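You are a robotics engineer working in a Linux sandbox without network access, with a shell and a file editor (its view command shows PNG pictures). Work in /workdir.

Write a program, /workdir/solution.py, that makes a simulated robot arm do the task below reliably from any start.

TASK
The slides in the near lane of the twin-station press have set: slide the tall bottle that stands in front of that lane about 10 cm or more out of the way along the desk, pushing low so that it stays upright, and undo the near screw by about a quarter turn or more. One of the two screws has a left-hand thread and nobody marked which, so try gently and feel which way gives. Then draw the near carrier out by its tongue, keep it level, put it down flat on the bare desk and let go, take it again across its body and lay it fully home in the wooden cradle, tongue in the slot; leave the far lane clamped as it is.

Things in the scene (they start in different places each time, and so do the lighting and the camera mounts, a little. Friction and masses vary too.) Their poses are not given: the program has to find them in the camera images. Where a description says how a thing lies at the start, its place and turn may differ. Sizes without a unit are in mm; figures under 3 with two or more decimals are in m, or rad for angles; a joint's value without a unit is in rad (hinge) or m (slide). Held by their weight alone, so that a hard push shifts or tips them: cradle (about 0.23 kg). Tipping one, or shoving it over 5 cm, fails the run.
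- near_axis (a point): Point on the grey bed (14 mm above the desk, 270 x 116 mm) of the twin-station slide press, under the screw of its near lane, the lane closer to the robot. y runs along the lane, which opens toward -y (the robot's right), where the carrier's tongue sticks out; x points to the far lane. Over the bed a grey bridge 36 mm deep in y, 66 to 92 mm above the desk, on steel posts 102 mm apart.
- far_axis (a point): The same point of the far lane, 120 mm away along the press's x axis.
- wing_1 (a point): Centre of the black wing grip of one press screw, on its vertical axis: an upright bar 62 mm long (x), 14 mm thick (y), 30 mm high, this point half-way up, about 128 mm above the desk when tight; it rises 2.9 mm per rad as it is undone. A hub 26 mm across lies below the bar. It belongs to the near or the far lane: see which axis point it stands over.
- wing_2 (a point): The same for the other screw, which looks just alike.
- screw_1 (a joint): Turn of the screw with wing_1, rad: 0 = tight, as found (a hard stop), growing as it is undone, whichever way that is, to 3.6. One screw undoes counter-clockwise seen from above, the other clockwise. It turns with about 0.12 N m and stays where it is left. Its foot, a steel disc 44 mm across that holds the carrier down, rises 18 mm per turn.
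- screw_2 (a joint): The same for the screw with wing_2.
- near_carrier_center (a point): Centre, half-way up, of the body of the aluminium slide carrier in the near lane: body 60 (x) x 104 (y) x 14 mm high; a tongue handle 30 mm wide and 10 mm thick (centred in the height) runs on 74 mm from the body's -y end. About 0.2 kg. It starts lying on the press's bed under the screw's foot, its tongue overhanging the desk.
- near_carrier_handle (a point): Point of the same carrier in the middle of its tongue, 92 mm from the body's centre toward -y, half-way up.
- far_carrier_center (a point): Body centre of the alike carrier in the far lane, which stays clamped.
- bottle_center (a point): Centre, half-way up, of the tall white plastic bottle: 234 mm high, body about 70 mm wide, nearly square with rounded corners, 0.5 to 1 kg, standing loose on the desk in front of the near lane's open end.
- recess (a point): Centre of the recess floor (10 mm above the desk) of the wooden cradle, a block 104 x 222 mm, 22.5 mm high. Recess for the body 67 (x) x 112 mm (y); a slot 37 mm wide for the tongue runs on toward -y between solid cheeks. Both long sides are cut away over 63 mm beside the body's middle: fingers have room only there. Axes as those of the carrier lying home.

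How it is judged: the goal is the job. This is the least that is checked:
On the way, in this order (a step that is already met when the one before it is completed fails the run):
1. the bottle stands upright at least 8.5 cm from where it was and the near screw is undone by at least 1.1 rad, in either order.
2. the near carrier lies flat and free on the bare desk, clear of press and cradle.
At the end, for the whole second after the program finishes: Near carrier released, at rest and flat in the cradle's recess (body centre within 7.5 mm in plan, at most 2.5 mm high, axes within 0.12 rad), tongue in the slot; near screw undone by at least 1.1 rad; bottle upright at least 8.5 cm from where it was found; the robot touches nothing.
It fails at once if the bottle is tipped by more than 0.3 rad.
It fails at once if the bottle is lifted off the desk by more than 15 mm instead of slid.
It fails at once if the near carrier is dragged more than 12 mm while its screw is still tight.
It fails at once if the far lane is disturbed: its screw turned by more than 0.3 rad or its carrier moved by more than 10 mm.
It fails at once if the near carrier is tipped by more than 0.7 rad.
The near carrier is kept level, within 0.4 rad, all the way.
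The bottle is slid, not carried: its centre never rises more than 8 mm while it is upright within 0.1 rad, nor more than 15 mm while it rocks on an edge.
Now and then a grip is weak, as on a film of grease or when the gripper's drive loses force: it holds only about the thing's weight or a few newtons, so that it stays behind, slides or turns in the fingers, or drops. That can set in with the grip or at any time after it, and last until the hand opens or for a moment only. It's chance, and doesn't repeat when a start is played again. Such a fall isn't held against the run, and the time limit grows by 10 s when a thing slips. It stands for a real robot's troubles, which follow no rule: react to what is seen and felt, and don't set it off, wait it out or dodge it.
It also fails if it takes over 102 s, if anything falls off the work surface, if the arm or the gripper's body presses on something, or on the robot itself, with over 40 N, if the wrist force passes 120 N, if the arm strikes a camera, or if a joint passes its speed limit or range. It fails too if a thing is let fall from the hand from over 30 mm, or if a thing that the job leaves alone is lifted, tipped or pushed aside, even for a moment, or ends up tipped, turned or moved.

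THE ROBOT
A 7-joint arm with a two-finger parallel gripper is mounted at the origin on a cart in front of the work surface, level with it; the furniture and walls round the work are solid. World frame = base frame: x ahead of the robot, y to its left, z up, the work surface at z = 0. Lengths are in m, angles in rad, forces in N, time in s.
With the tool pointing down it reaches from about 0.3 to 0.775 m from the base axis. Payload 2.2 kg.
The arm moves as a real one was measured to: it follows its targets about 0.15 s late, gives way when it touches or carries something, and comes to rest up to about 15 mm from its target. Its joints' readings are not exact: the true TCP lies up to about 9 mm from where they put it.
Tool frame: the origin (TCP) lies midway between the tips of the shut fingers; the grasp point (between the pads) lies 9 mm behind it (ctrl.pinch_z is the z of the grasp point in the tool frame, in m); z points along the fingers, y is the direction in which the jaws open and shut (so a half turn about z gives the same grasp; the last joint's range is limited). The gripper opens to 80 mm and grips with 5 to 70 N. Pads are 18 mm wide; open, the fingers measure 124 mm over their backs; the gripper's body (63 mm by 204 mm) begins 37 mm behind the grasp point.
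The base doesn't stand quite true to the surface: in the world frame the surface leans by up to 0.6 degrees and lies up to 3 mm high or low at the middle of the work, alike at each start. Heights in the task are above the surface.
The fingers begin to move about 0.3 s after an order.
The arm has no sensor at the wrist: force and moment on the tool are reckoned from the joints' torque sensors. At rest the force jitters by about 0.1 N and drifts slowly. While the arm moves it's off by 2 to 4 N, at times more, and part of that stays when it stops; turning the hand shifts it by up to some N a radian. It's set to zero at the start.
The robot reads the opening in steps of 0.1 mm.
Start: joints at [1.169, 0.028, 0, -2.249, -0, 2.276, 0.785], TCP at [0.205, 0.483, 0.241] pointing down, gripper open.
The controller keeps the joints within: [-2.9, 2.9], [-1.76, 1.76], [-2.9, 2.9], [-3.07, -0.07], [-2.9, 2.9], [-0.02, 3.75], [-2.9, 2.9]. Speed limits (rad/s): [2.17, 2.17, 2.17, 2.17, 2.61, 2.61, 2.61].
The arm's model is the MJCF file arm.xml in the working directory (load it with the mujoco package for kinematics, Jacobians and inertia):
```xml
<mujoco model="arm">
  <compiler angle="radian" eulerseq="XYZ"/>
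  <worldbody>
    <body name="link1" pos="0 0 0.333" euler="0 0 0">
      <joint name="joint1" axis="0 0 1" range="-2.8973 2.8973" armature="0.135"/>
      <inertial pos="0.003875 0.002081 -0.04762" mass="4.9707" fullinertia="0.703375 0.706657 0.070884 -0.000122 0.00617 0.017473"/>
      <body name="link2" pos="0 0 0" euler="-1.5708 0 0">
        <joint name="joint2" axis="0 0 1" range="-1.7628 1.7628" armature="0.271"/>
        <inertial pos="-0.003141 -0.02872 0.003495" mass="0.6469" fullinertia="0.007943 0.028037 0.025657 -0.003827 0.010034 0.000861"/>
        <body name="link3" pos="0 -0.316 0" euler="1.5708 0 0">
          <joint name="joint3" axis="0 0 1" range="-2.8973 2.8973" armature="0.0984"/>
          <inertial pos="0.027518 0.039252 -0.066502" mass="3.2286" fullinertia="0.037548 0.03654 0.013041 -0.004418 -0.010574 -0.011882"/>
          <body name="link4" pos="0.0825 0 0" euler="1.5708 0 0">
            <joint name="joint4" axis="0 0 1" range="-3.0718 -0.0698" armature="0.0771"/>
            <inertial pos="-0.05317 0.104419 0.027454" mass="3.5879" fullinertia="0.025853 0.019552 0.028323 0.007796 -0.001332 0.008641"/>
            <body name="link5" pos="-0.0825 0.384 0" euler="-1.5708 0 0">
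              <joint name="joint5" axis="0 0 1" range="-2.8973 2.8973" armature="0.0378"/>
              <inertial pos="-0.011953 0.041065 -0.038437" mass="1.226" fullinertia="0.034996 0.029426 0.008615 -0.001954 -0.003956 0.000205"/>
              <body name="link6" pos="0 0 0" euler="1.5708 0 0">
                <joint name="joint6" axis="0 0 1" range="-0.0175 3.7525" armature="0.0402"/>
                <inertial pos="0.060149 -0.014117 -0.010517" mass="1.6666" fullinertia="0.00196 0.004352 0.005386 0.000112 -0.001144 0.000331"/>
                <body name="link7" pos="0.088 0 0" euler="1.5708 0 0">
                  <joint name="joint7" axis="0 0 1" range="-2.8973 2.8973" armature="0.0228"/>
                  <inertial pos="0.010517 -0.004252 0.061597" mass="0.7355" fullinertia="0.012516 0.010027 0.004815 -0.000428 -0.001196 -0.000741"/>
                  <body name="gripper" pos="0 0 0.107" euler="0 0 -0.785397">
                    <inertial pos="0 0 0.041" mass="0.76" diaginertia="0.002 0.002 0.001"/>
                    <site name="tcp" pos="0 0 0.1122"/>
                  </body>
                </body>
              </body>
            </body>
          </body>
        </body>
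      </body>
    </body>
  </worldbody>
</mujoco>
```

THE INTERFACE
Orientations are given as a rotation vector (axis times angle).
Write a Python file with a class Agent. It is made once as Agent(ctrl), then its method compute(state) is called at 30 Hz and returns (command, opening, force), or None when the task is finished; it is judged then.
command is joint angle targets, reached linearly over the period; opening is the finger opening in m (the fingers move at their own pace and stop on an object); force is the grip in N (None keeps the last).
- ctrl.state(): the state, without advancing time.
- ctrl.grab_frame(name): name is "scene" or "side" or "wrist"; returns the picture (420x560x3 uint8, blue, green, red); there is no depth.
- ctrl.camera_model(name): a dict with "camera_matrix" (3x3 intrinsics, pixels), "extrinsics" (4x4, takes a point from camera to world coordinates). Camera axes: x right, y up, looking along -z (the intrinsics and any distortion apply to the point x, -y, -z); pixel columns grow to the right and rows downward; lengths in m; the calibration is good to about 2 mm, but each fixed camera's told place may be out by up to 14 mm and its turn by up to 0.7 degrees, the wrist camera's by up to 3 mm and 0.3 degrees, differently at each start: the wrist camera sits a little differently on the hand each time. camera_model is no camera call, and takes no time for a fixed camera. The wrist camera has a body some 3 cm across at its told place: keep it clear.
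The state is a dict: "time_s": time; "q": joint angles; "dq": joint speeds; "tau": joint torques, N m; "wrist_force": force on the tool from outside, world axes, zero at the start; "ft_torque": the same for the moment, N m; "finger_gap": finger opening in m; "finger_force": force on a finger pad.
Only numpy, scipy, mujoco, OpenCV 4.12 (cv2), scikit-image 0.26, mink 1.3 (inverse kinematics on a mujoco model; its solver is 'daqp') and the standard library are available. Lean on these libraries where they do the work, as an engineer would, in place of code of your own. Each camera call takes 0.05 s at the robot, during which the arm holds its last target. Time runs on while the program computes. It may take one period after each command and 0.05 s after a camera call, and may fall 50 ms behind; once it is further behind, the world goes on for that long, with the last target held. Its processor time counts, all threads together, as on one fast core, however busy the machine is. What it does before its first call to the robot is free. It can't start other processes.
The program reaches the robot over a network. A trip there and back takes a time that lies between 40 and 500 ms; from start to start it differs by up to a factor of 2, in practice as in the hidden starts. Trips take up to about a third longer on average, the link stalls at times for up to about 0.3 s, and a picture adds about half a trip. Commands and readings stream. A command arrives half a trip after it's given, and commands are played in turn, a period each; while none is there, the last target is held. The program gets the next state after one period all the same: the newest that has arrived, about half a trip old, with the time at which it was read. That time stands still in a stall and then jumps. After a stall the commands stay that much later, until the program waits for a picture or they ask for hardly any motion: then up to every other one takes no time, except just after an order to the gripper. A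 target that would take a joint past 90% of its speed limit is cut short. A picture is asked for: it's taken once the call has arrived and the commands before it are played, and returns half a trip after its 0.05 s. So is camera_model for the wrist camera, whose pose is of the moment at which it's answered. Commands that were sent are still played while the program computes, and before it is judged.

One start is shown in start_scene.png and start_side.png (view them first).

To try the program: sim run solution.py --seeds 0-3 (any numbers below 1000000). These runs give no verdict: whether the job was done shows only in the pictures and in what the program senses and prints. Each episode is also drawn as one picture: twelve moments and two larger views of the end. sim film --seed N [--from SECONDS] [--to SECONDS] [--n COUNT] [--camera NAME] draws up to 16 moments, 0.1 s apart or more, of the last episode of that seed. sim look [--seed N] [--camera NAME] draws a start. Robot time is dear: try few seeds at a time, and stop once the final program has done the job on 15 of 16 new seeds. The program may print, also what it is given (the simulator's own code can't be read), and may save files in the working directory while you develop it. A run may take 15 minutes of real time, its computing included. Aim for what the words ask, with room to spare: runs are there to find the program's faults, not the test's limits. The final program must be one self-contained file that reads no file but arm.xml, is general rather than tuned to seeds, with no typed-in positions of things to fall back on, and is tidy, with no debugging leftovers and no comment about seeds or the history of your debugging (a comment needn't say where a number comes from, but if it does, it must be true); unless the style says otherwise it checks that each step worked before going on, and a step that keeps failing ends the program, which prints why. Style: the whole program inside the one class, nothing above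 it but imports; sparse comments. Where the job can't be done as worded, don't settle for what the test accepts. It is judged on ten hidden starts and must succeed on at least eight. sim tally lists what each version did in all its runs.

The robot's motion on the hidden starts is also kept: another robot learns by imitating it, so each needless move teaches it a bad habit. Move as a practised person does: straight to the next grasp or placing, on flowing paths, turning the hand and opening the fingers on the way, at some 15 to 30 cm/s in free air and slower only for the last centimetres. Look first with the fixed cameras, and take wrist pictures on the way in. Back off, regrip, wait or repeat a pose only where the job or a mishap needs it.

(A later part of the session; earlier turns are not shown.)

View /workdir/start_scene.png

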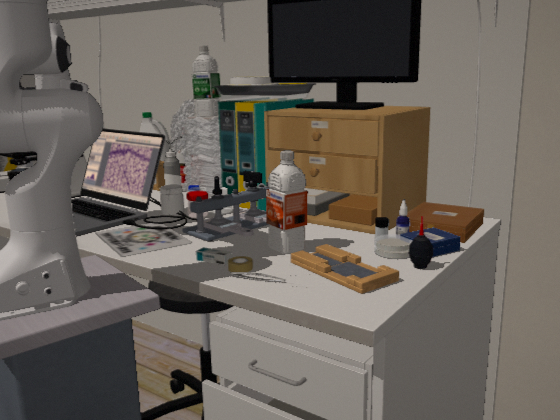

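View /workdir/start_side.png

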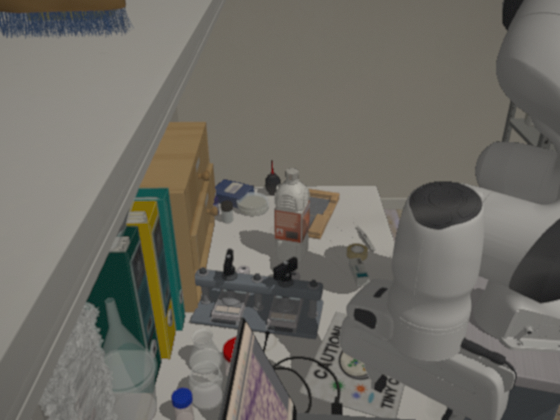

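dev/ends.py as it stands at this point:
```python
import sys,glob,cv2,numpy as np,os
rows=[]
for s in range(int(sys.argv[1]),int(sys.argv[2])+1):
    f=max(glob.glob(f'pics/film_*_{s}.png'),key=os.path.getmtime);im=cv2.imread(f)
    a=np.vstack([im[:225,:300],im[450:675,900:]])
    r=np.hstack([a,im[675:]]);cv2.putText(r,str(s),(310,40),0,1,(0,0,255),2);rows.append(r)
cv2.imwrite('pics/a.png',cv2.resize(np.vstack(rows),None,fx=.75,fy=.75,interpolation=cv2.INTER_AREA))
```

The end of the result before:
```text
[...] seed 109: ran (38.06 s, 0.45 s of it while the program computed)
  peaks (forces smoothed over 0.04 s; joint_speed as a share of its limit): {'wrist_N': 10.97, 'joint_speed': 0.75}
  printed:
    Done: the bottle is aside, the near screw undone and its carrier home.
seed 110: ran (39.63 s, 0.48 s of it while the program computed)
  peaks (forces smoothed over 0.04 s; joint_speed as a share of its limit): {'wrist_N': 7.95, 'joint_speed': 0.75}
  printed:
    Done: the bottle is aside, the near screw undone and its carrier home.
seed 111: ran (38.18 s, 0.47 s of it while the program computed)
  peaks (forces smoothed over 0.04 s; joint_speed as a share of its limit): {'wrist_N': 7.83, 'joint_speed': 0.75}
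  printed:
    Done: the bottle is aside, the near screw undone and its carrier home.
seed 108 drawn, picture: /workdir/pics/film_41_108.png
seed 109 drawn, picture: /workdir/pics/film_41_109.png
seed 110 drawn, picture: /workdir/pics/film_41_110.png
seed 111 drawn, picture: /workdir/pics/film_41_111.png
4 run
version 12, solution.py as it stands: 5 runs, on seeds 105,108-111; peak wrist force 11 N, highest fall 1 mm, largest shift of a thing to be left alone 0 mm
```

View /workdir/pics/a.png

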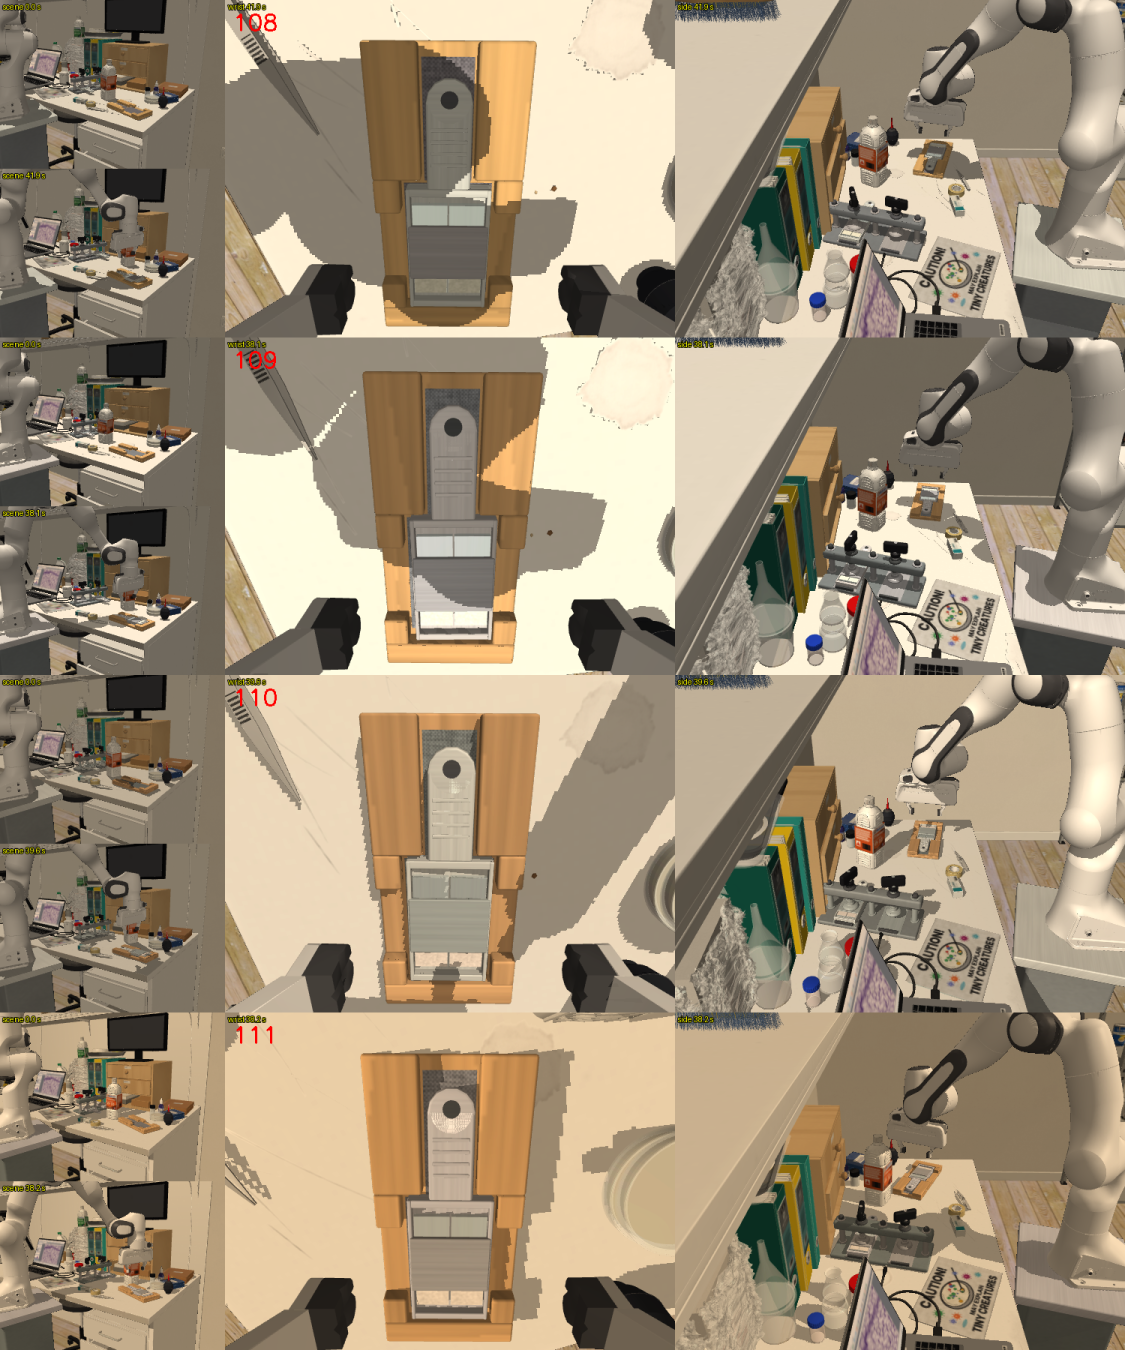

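```bash
cd /workdir && sim run solution.py --seeds 112-115; sim tally | tail -1; python dev/ends.py 112 115
```

View /workdir/pics/a.png

```text
seed 112: ran (38.73 s, 0.4 s of it while the program computed)
  peaks (forces smoothed over 0.04 s; joint_speed as a share of its limit): {'wrist_N': 9.0, 'joint_speed': 0.75}
  printed:
    Done: the bottle is aside, the near screw undone and its carrier home.
seed 113: ran (36.53 s, 0.45 s of it while the program computed)
  peaks (forces smoothed over 0.04 s; joint_speed as a share of its limit): {'wrist_N': 9.12, 'joint_speed': 0.75}
  printed:
    Done: the bottle is aside, the near screw undone and its carrier home.
seed 114: ran (38.37 s, 0.36 s of it while the program computed)
  peaks (forces smoothed over 0.04 s; joint_speed as a share of its limit): {'wrist_N': 8.36, 'joint_speed': 0.75}
  printed:
    Done: the bottle is aside, the near screw undone and its carrier home.
seed 115: ran (36.29 s, 0.4 s of it while the program computed)
  peaks (forces smoothed over 0.04 s; joint_speed as a share of its limit): {'wrist_N': 9.5, 'joint_speed': 0.75}
  printed:
    Done: the bottle is aside, the near screw undone and its carrier home.
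seed 112 drawn, picture: /workdir/pics/film_45_112.png
seed 113 drawn, picture: /workdir/pics/film_45_113.png
seed 114 drawn, picture: /workdir/pics/film_45_114.png
seed 115 drawn, picture: /workdir/pics/film_45_115.png
4 run
version 12, solution.py as it stands: 9 runs, on seeds 105,108-115; peak wrist force 11 N, highest fall 1 mm, largest shift of a thing to be left alone 0 mm
```

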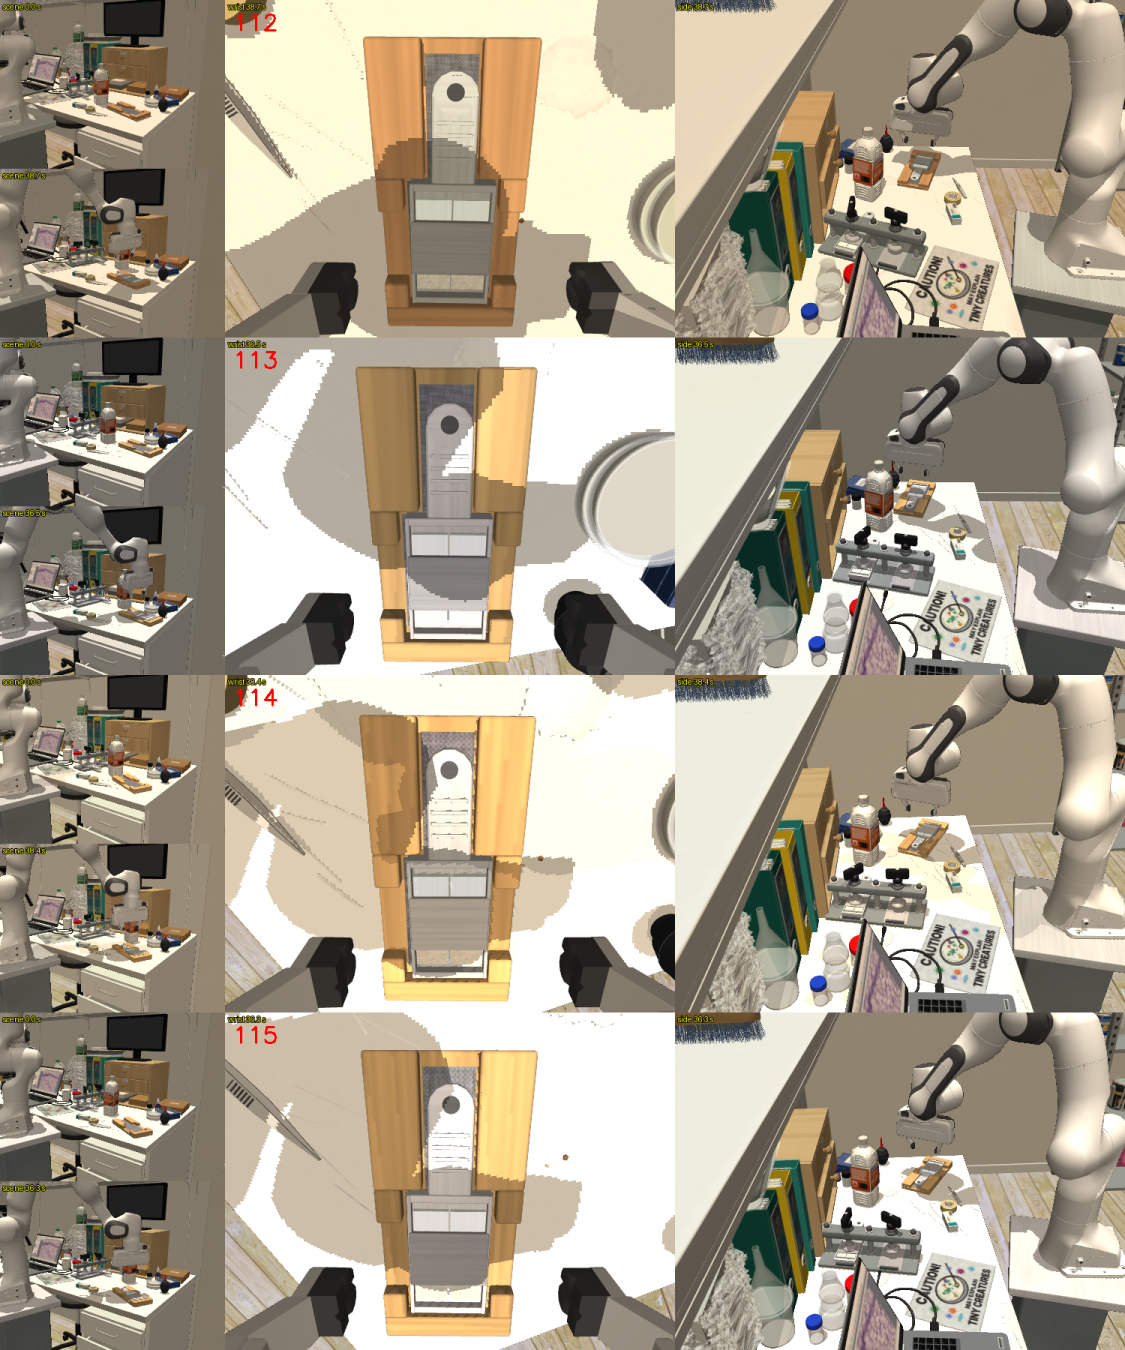

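```bash
cd /workdir && sim run solution.py --seeds 116-119; sim tally | tail -1; python dev/ends.py 116 119
```

View /workdir/pics/a.png

```text
seed 116: ran (37.27 s, 0.47 s of it while the program computed)
  peaks (forces smoothed over 0.04 s; joint_speed as a share of its limit): {'wrist_N': 11.24, 'joint_speed': 0.75}
  printed:
    Done: the bottle is aside, the near screw undone and its carrier home.
seed 117: ran (35.98 s, 0.43 s of it while the program computed)
  peaks (forces smoothed over 0.04 s; joint_speed as a share of its limit): {'wrist_N': 9.11, 'joint_speed': 0.75}
  printed:
    Done: the bottle is aside, the near screw undone and its carrier home.
seed 118: ran (37.63 s, 0.49 s of it while the program computed)
  peaks (forces smoothed over 0.04 s; joint_speed as a share of its limit): {'wrist_N': 10.41, 'joint_speed': 0.75}
  printed:
    Done: the bottle is aside, the near screw undone and its carrier home.
seed 119: ran (38.56 s, 0.45 s of it while the program computed)
  peaks (forces smoothed over 0.04 s; joint_speed as a share of its limit): {'wrist_N': 11.88, 'joint_speed': 0.75}
  printed:
    Done: the bottle is aside, the near screw undone and its carrier home.
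seed 116 drawn, picture: /workdir/pics/film_49_116.png
seed 117 drawn, picture: /workdir/pics/film_49_117.png
seed 118 drawn, picture: /workdir/pics/film_49_118.png
seed 119 drawn, picture: /workdir/pics/film_49_119.png
4 run
version 12, solution.py as it stands: 13 runs, on seeds 105,108-119; peak wrist force 12 N, highest fall 1 mm, largest shift of a thing to be left alone 0 mm
```

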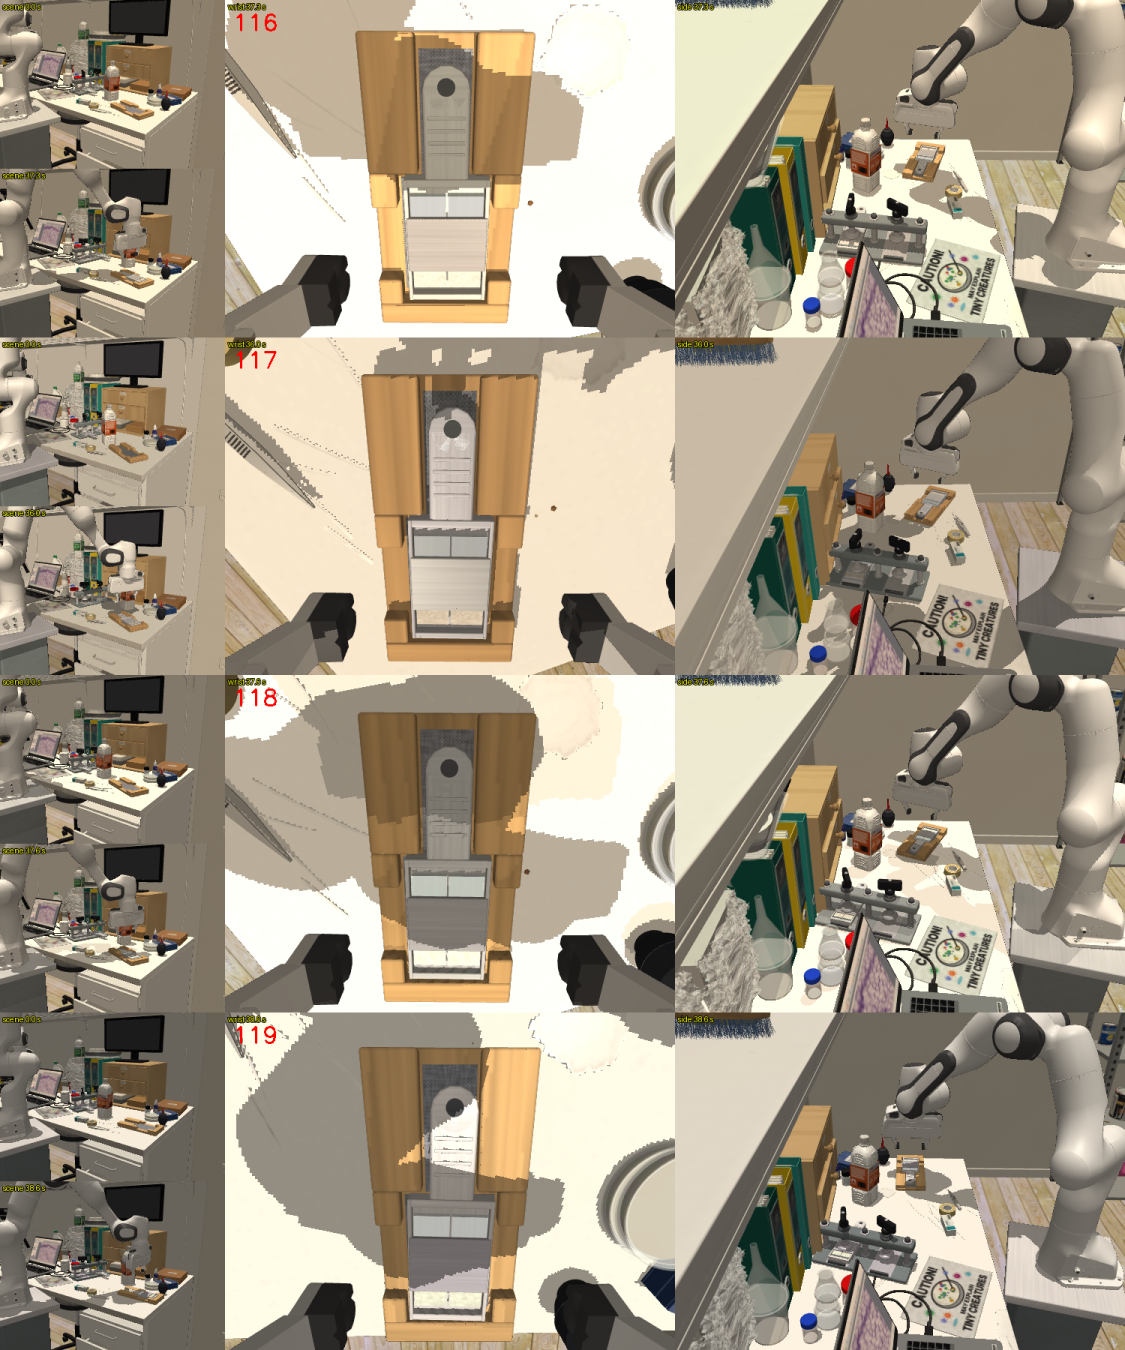

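```bash
cd /workdir && sim run solution.py --seeds 120-123; sim tally | tail -3; python dev/ends.py 120 123
python - <<'E'
import glob,cv2,numpy as np,os
T=[]
for s in range(108,124):
    im=cv2.imread(max(glob.glob(f'/workdir/pics/film_*_{s}.png'),key=os.path.getmtime))
    t=cv2.resize(im[450+80:450+170,80:230],None,fx=2.6,fy=2.6,interpolation=cv2.INTER_CUBIC);cv2.putText(t,str(s),(5,25),0,.8,(0,0,255),2);T.append(t)
cv2.imwrite('/workdir/pics/b.png',np.vstack([np.hstack(T[i:i+4]) for i in range(0,16,4)]))
E
grep -n -i "seed\|debug\|print\|open(\|#" solution.py; python -m pyflakes solution.py; wc -l solution.py
```

View /workdir/pics/a.png

View /workdir/pics/b.png

```text
seed 120: ran (38.17 s, 0.47 s of it while the program computed)
  peaks (forces smoothed over 0.04 s; joint_speed as a share of its limit): {'wrist_N': 9.36, 'joint_speed': 0.75}
  printed:
    Done: the bottle is aside, the near screw undone and its carrier home.
seed 121: ran (35.58 s, 0.45 s of it while the program computed)
  peaks (forces smoothed over 0.04 s; joint_speed as a share of its limit): {'wrist_N': 8.45, 'joint_speed': 0.75}
  printed:
    Done: the bottle is aside, the near screw undone and its carrier home.
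seed 122: ran (41.91 s, 0.5 s of it while the program computed)
  peaks (forces smoothed over 0.04 s; joint_speed as a share of its limit): {'wrist_N': 9.36, 'joint_speed': 0.75}
  printed:
    Done: the bottle is aside, the near screw undone and its carrier home.
seed 123: ran (37.17 s, 0.47 s of it while the program computed)
  peaks (forces smoothed over 0.04 s; joint_speed as a share of its limit): {'wrist_N': 10.31, 'joint_speed': 0.75}
  printed:
    Done: the bottle is aside, the near screw undone and its carrier home.
seed 120 drawn, picture: /workdir/pics/film_53_120.png
seed 121 drawn, picture: /workdir/pics/film_53_121.png
seed 122 drawn, picture: /workdir/pics/film_53_122.png
seed 123 drawn, picture: /workdir/pics/film_53_123.png
4 run
version 10, solution.py: 8 runs, on seeds 100-107; peak wrist force 12 N, highest fall 0 mm, largest shift of a thing to be left alone 0 mm
version 11, dev/logged.py: 1 runs, on seeds 105; peak wrist force 4 N, highest fall 0 mm, largest shift of a thing to be left alone 0 mm
version 12, solution.py as it stands: 17 runs, on seeds 105,108-123; peak wrist force 12 N, highest fall 1 mm, largest shift of a thing to be left alone 0 mm
24:    # Approximate servo model, per joint and then at the tool.
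57:            print(f"Stopped: {reason}")
76:        print("Done: the bottle is aside, the near screw undone and its carrier home.")
78:    # First look
112:    # Bottle
174:    # Screw
234:    # Carrier, out of the press
243:            # A carrier left half drawn dips its tongue toward the desk.
284:    # Carrier, into the cradle
316:        # Short of the recess, the camera sees the cradle's end past the carrier.
379:    # Hand and arm
430:            # Readings lag by an unknown time, so they are compared with the nearest recent reference.
530:    # Geometry
585:    # Vision
608:        # Balancing on the warmer greys keeps shaded surfaces from passing for wood or label.
674:        # By the divergence theorem, summing this over a painted shape scores its edges.
704:        # Height is varied along the line of sight, which changes only the shape's apparent size.
718 solution.py
```

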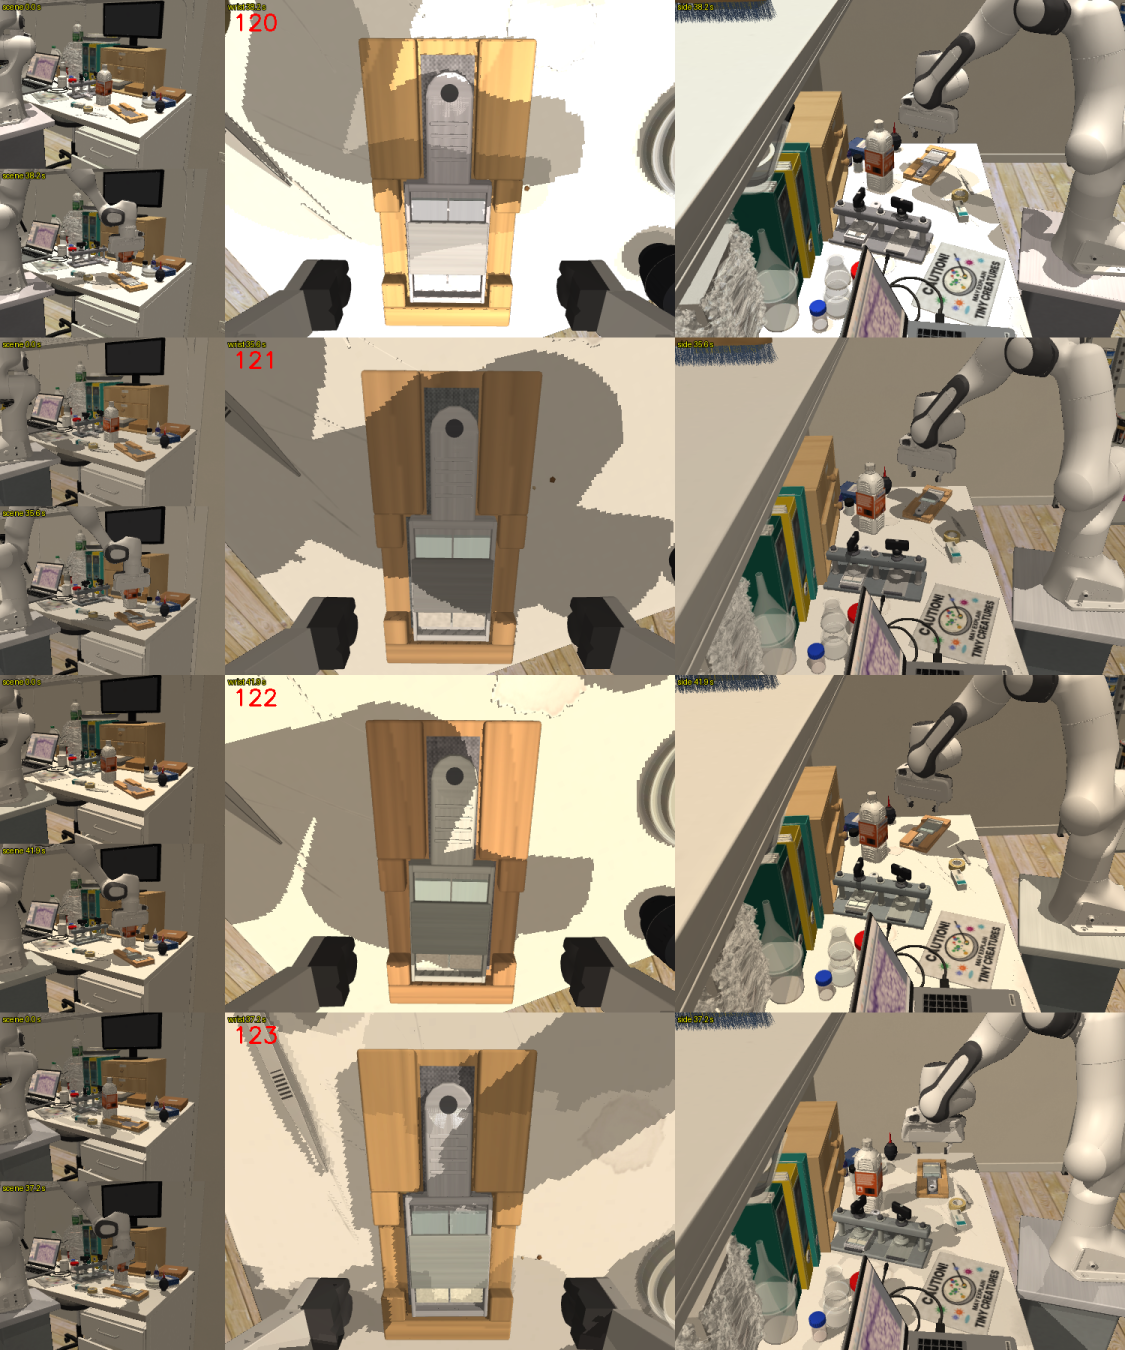

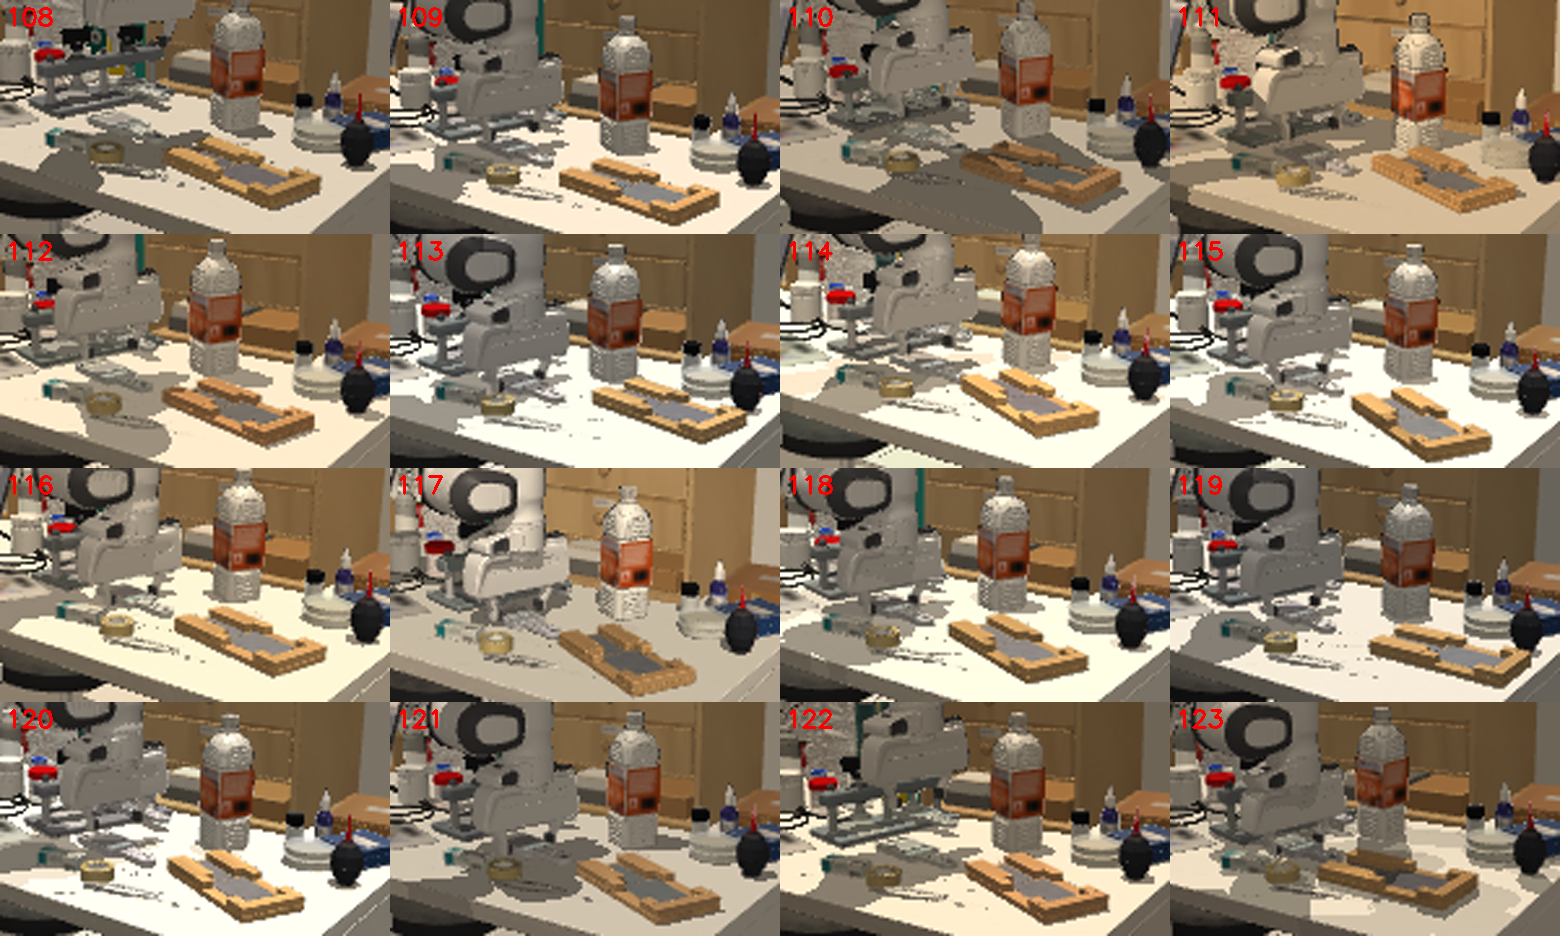

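```bash
cd /workdir && a=$(sim film --seed 108 --from 11 --to 41 --n 16 --camera wrist | grep -o '/workdir/pics/[^ ]*png'); b=$(sim film --seed 122 --from 11 --to 41 --n 16 --camera wrist | grep -o '/workdir/pics/[^ ]*png'); python -c "
import cv2,numpy as np;cv2.imwrite('pics/a.png',np.vstack([cv2.imread('$a'),cv2.imread('$b')]))"
```

View /workdir/pics/a.png

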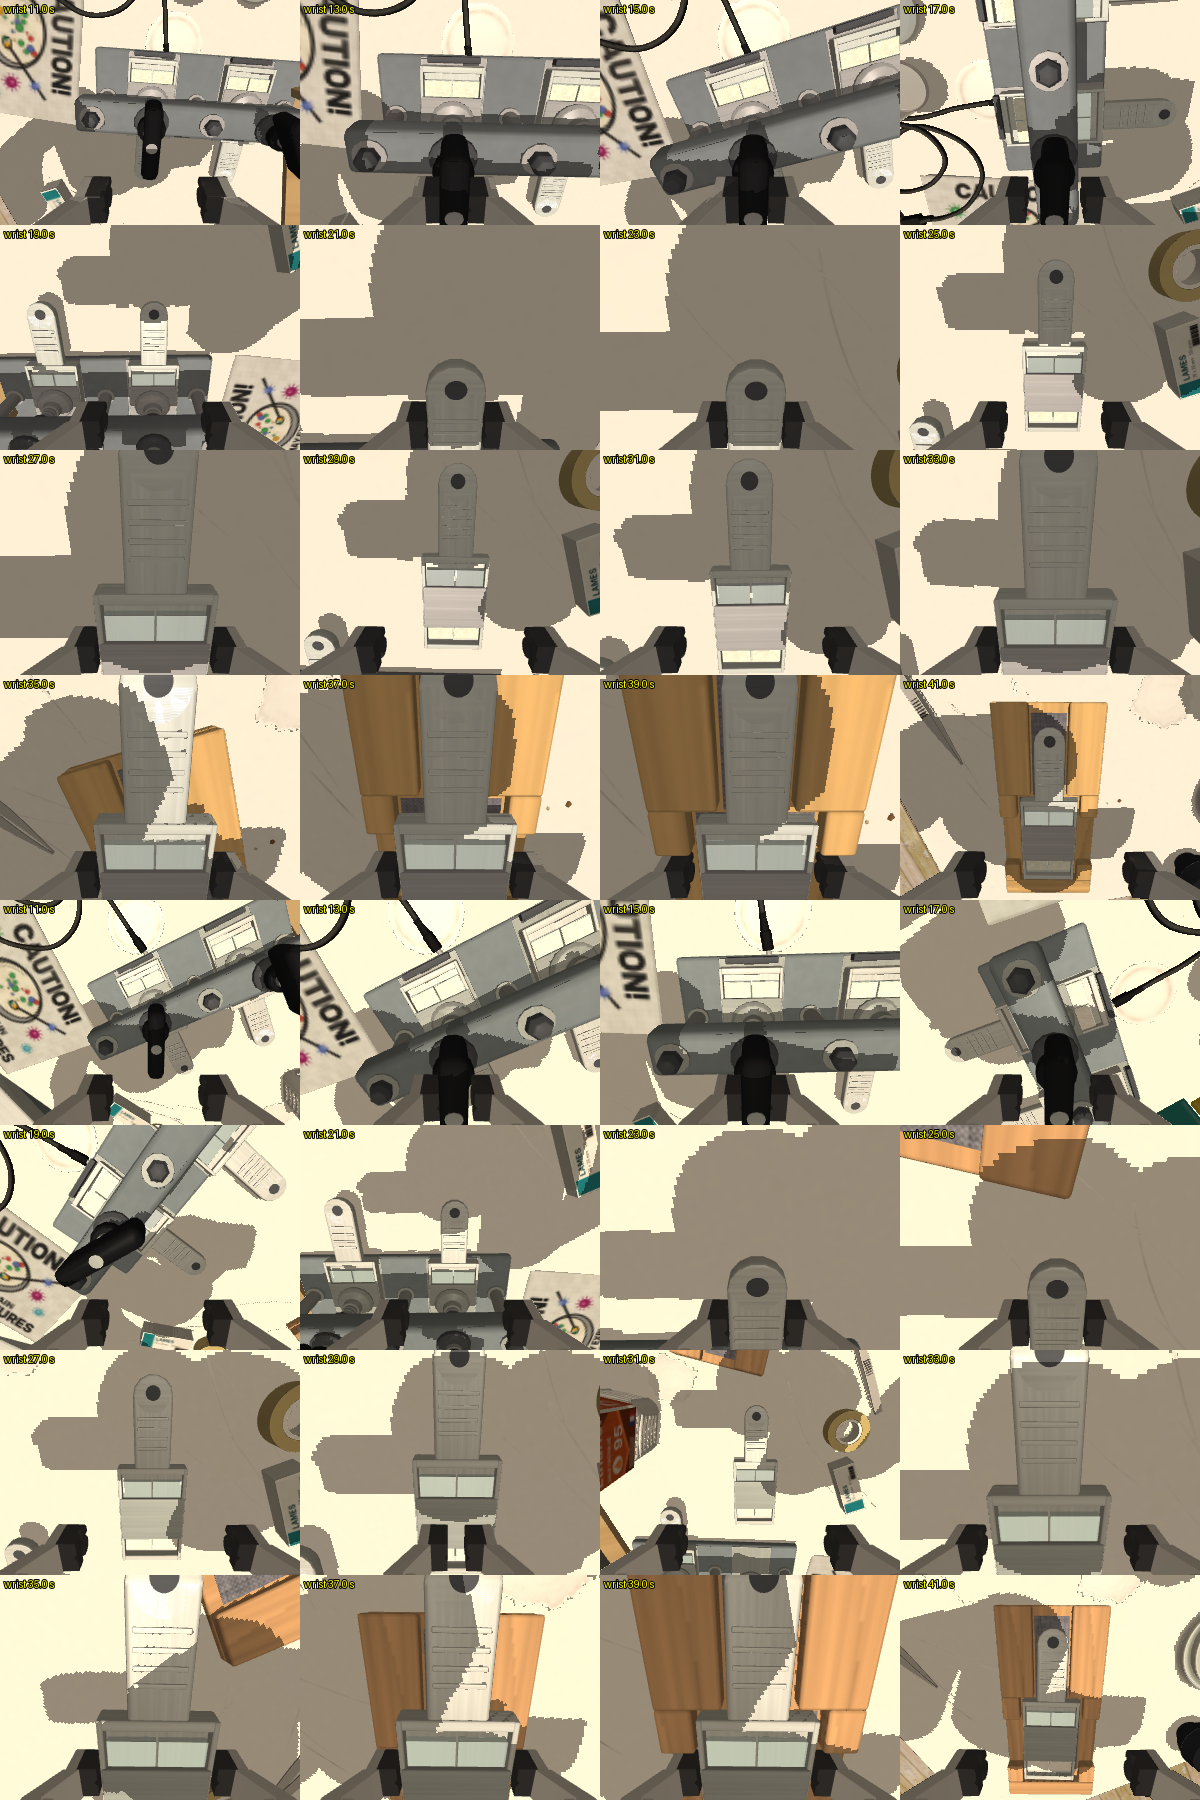

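```bash
cd /workdir && a=$(sim film --seed 108 --from 26.8 --to 28.2 --n 8 --camera wrist | grep -o '/workdir/pics/[^ ]*png'); cp $a pics/t1.png; b=$(sim film --seed 122 --from 27.8 --to 29.2 --n 8 --camera wrist | grep -o '/workdir/pics/[^ ]*png'); cp $b pics/t2.png; c=$(sim film --seed 122 --from 33.2 --to 34.4 --n 4 --camera wrist | grep -o '/workdir/pics/[^ ]*png'); python -c "
import cv2,numpy as np
I=[cv2.imread(f) for f in('pics/t1.png','pics/t2.png','$c')];cv2.imwrite('pics/a.png',np.vstack([cv2.resize(i,(1200,i.shape[0]*1200//i.shape[1])) for i in I]))"
```

View /workdir/pics/a.png

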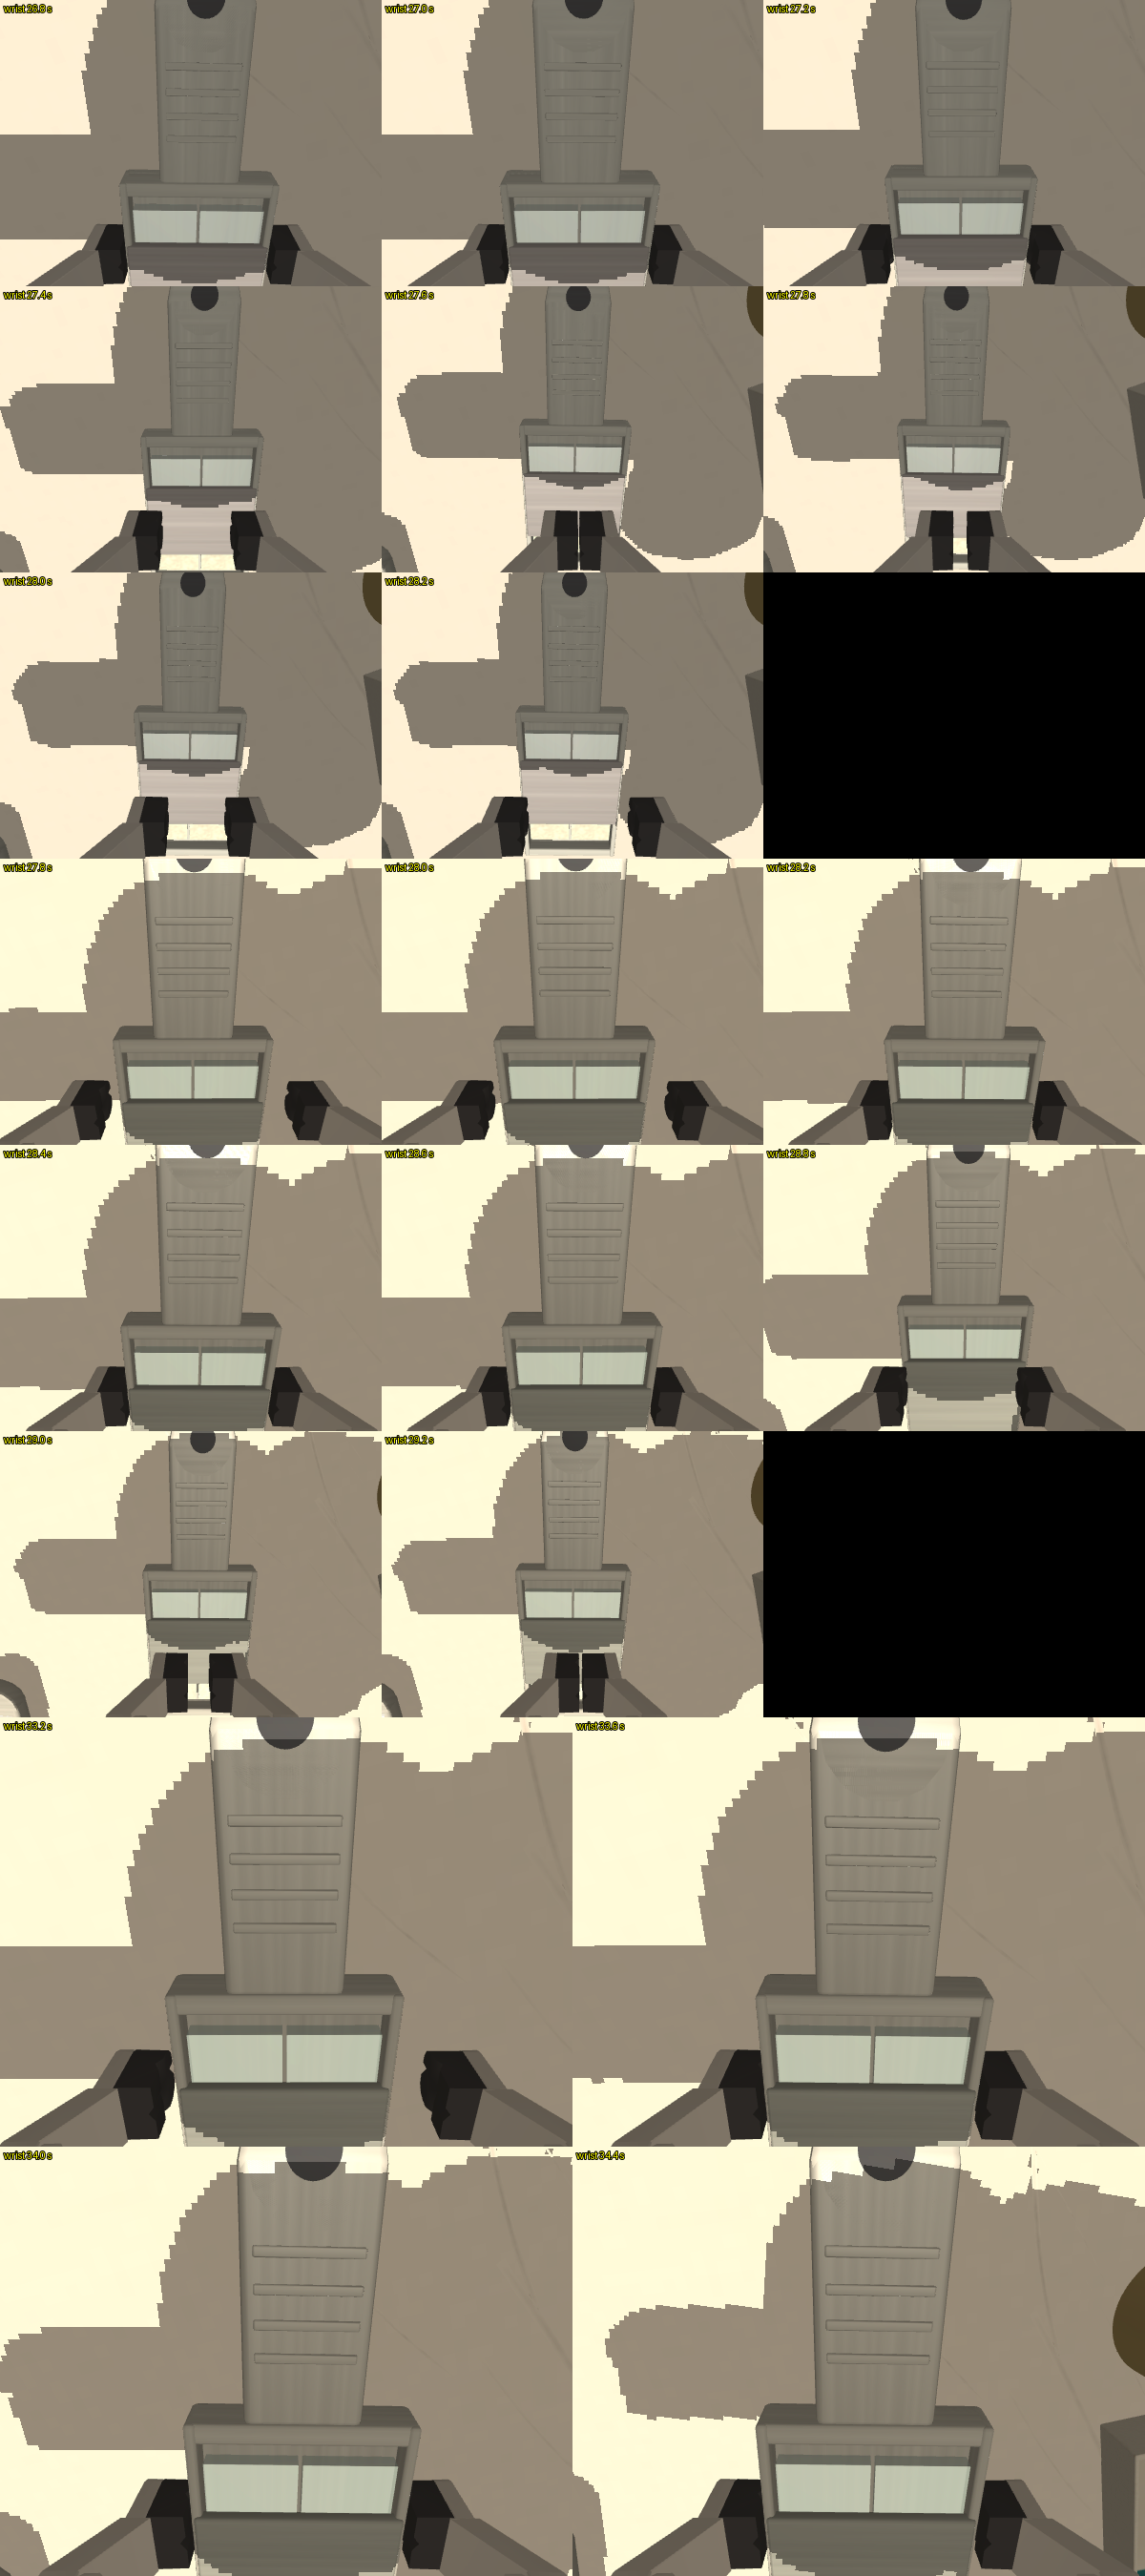

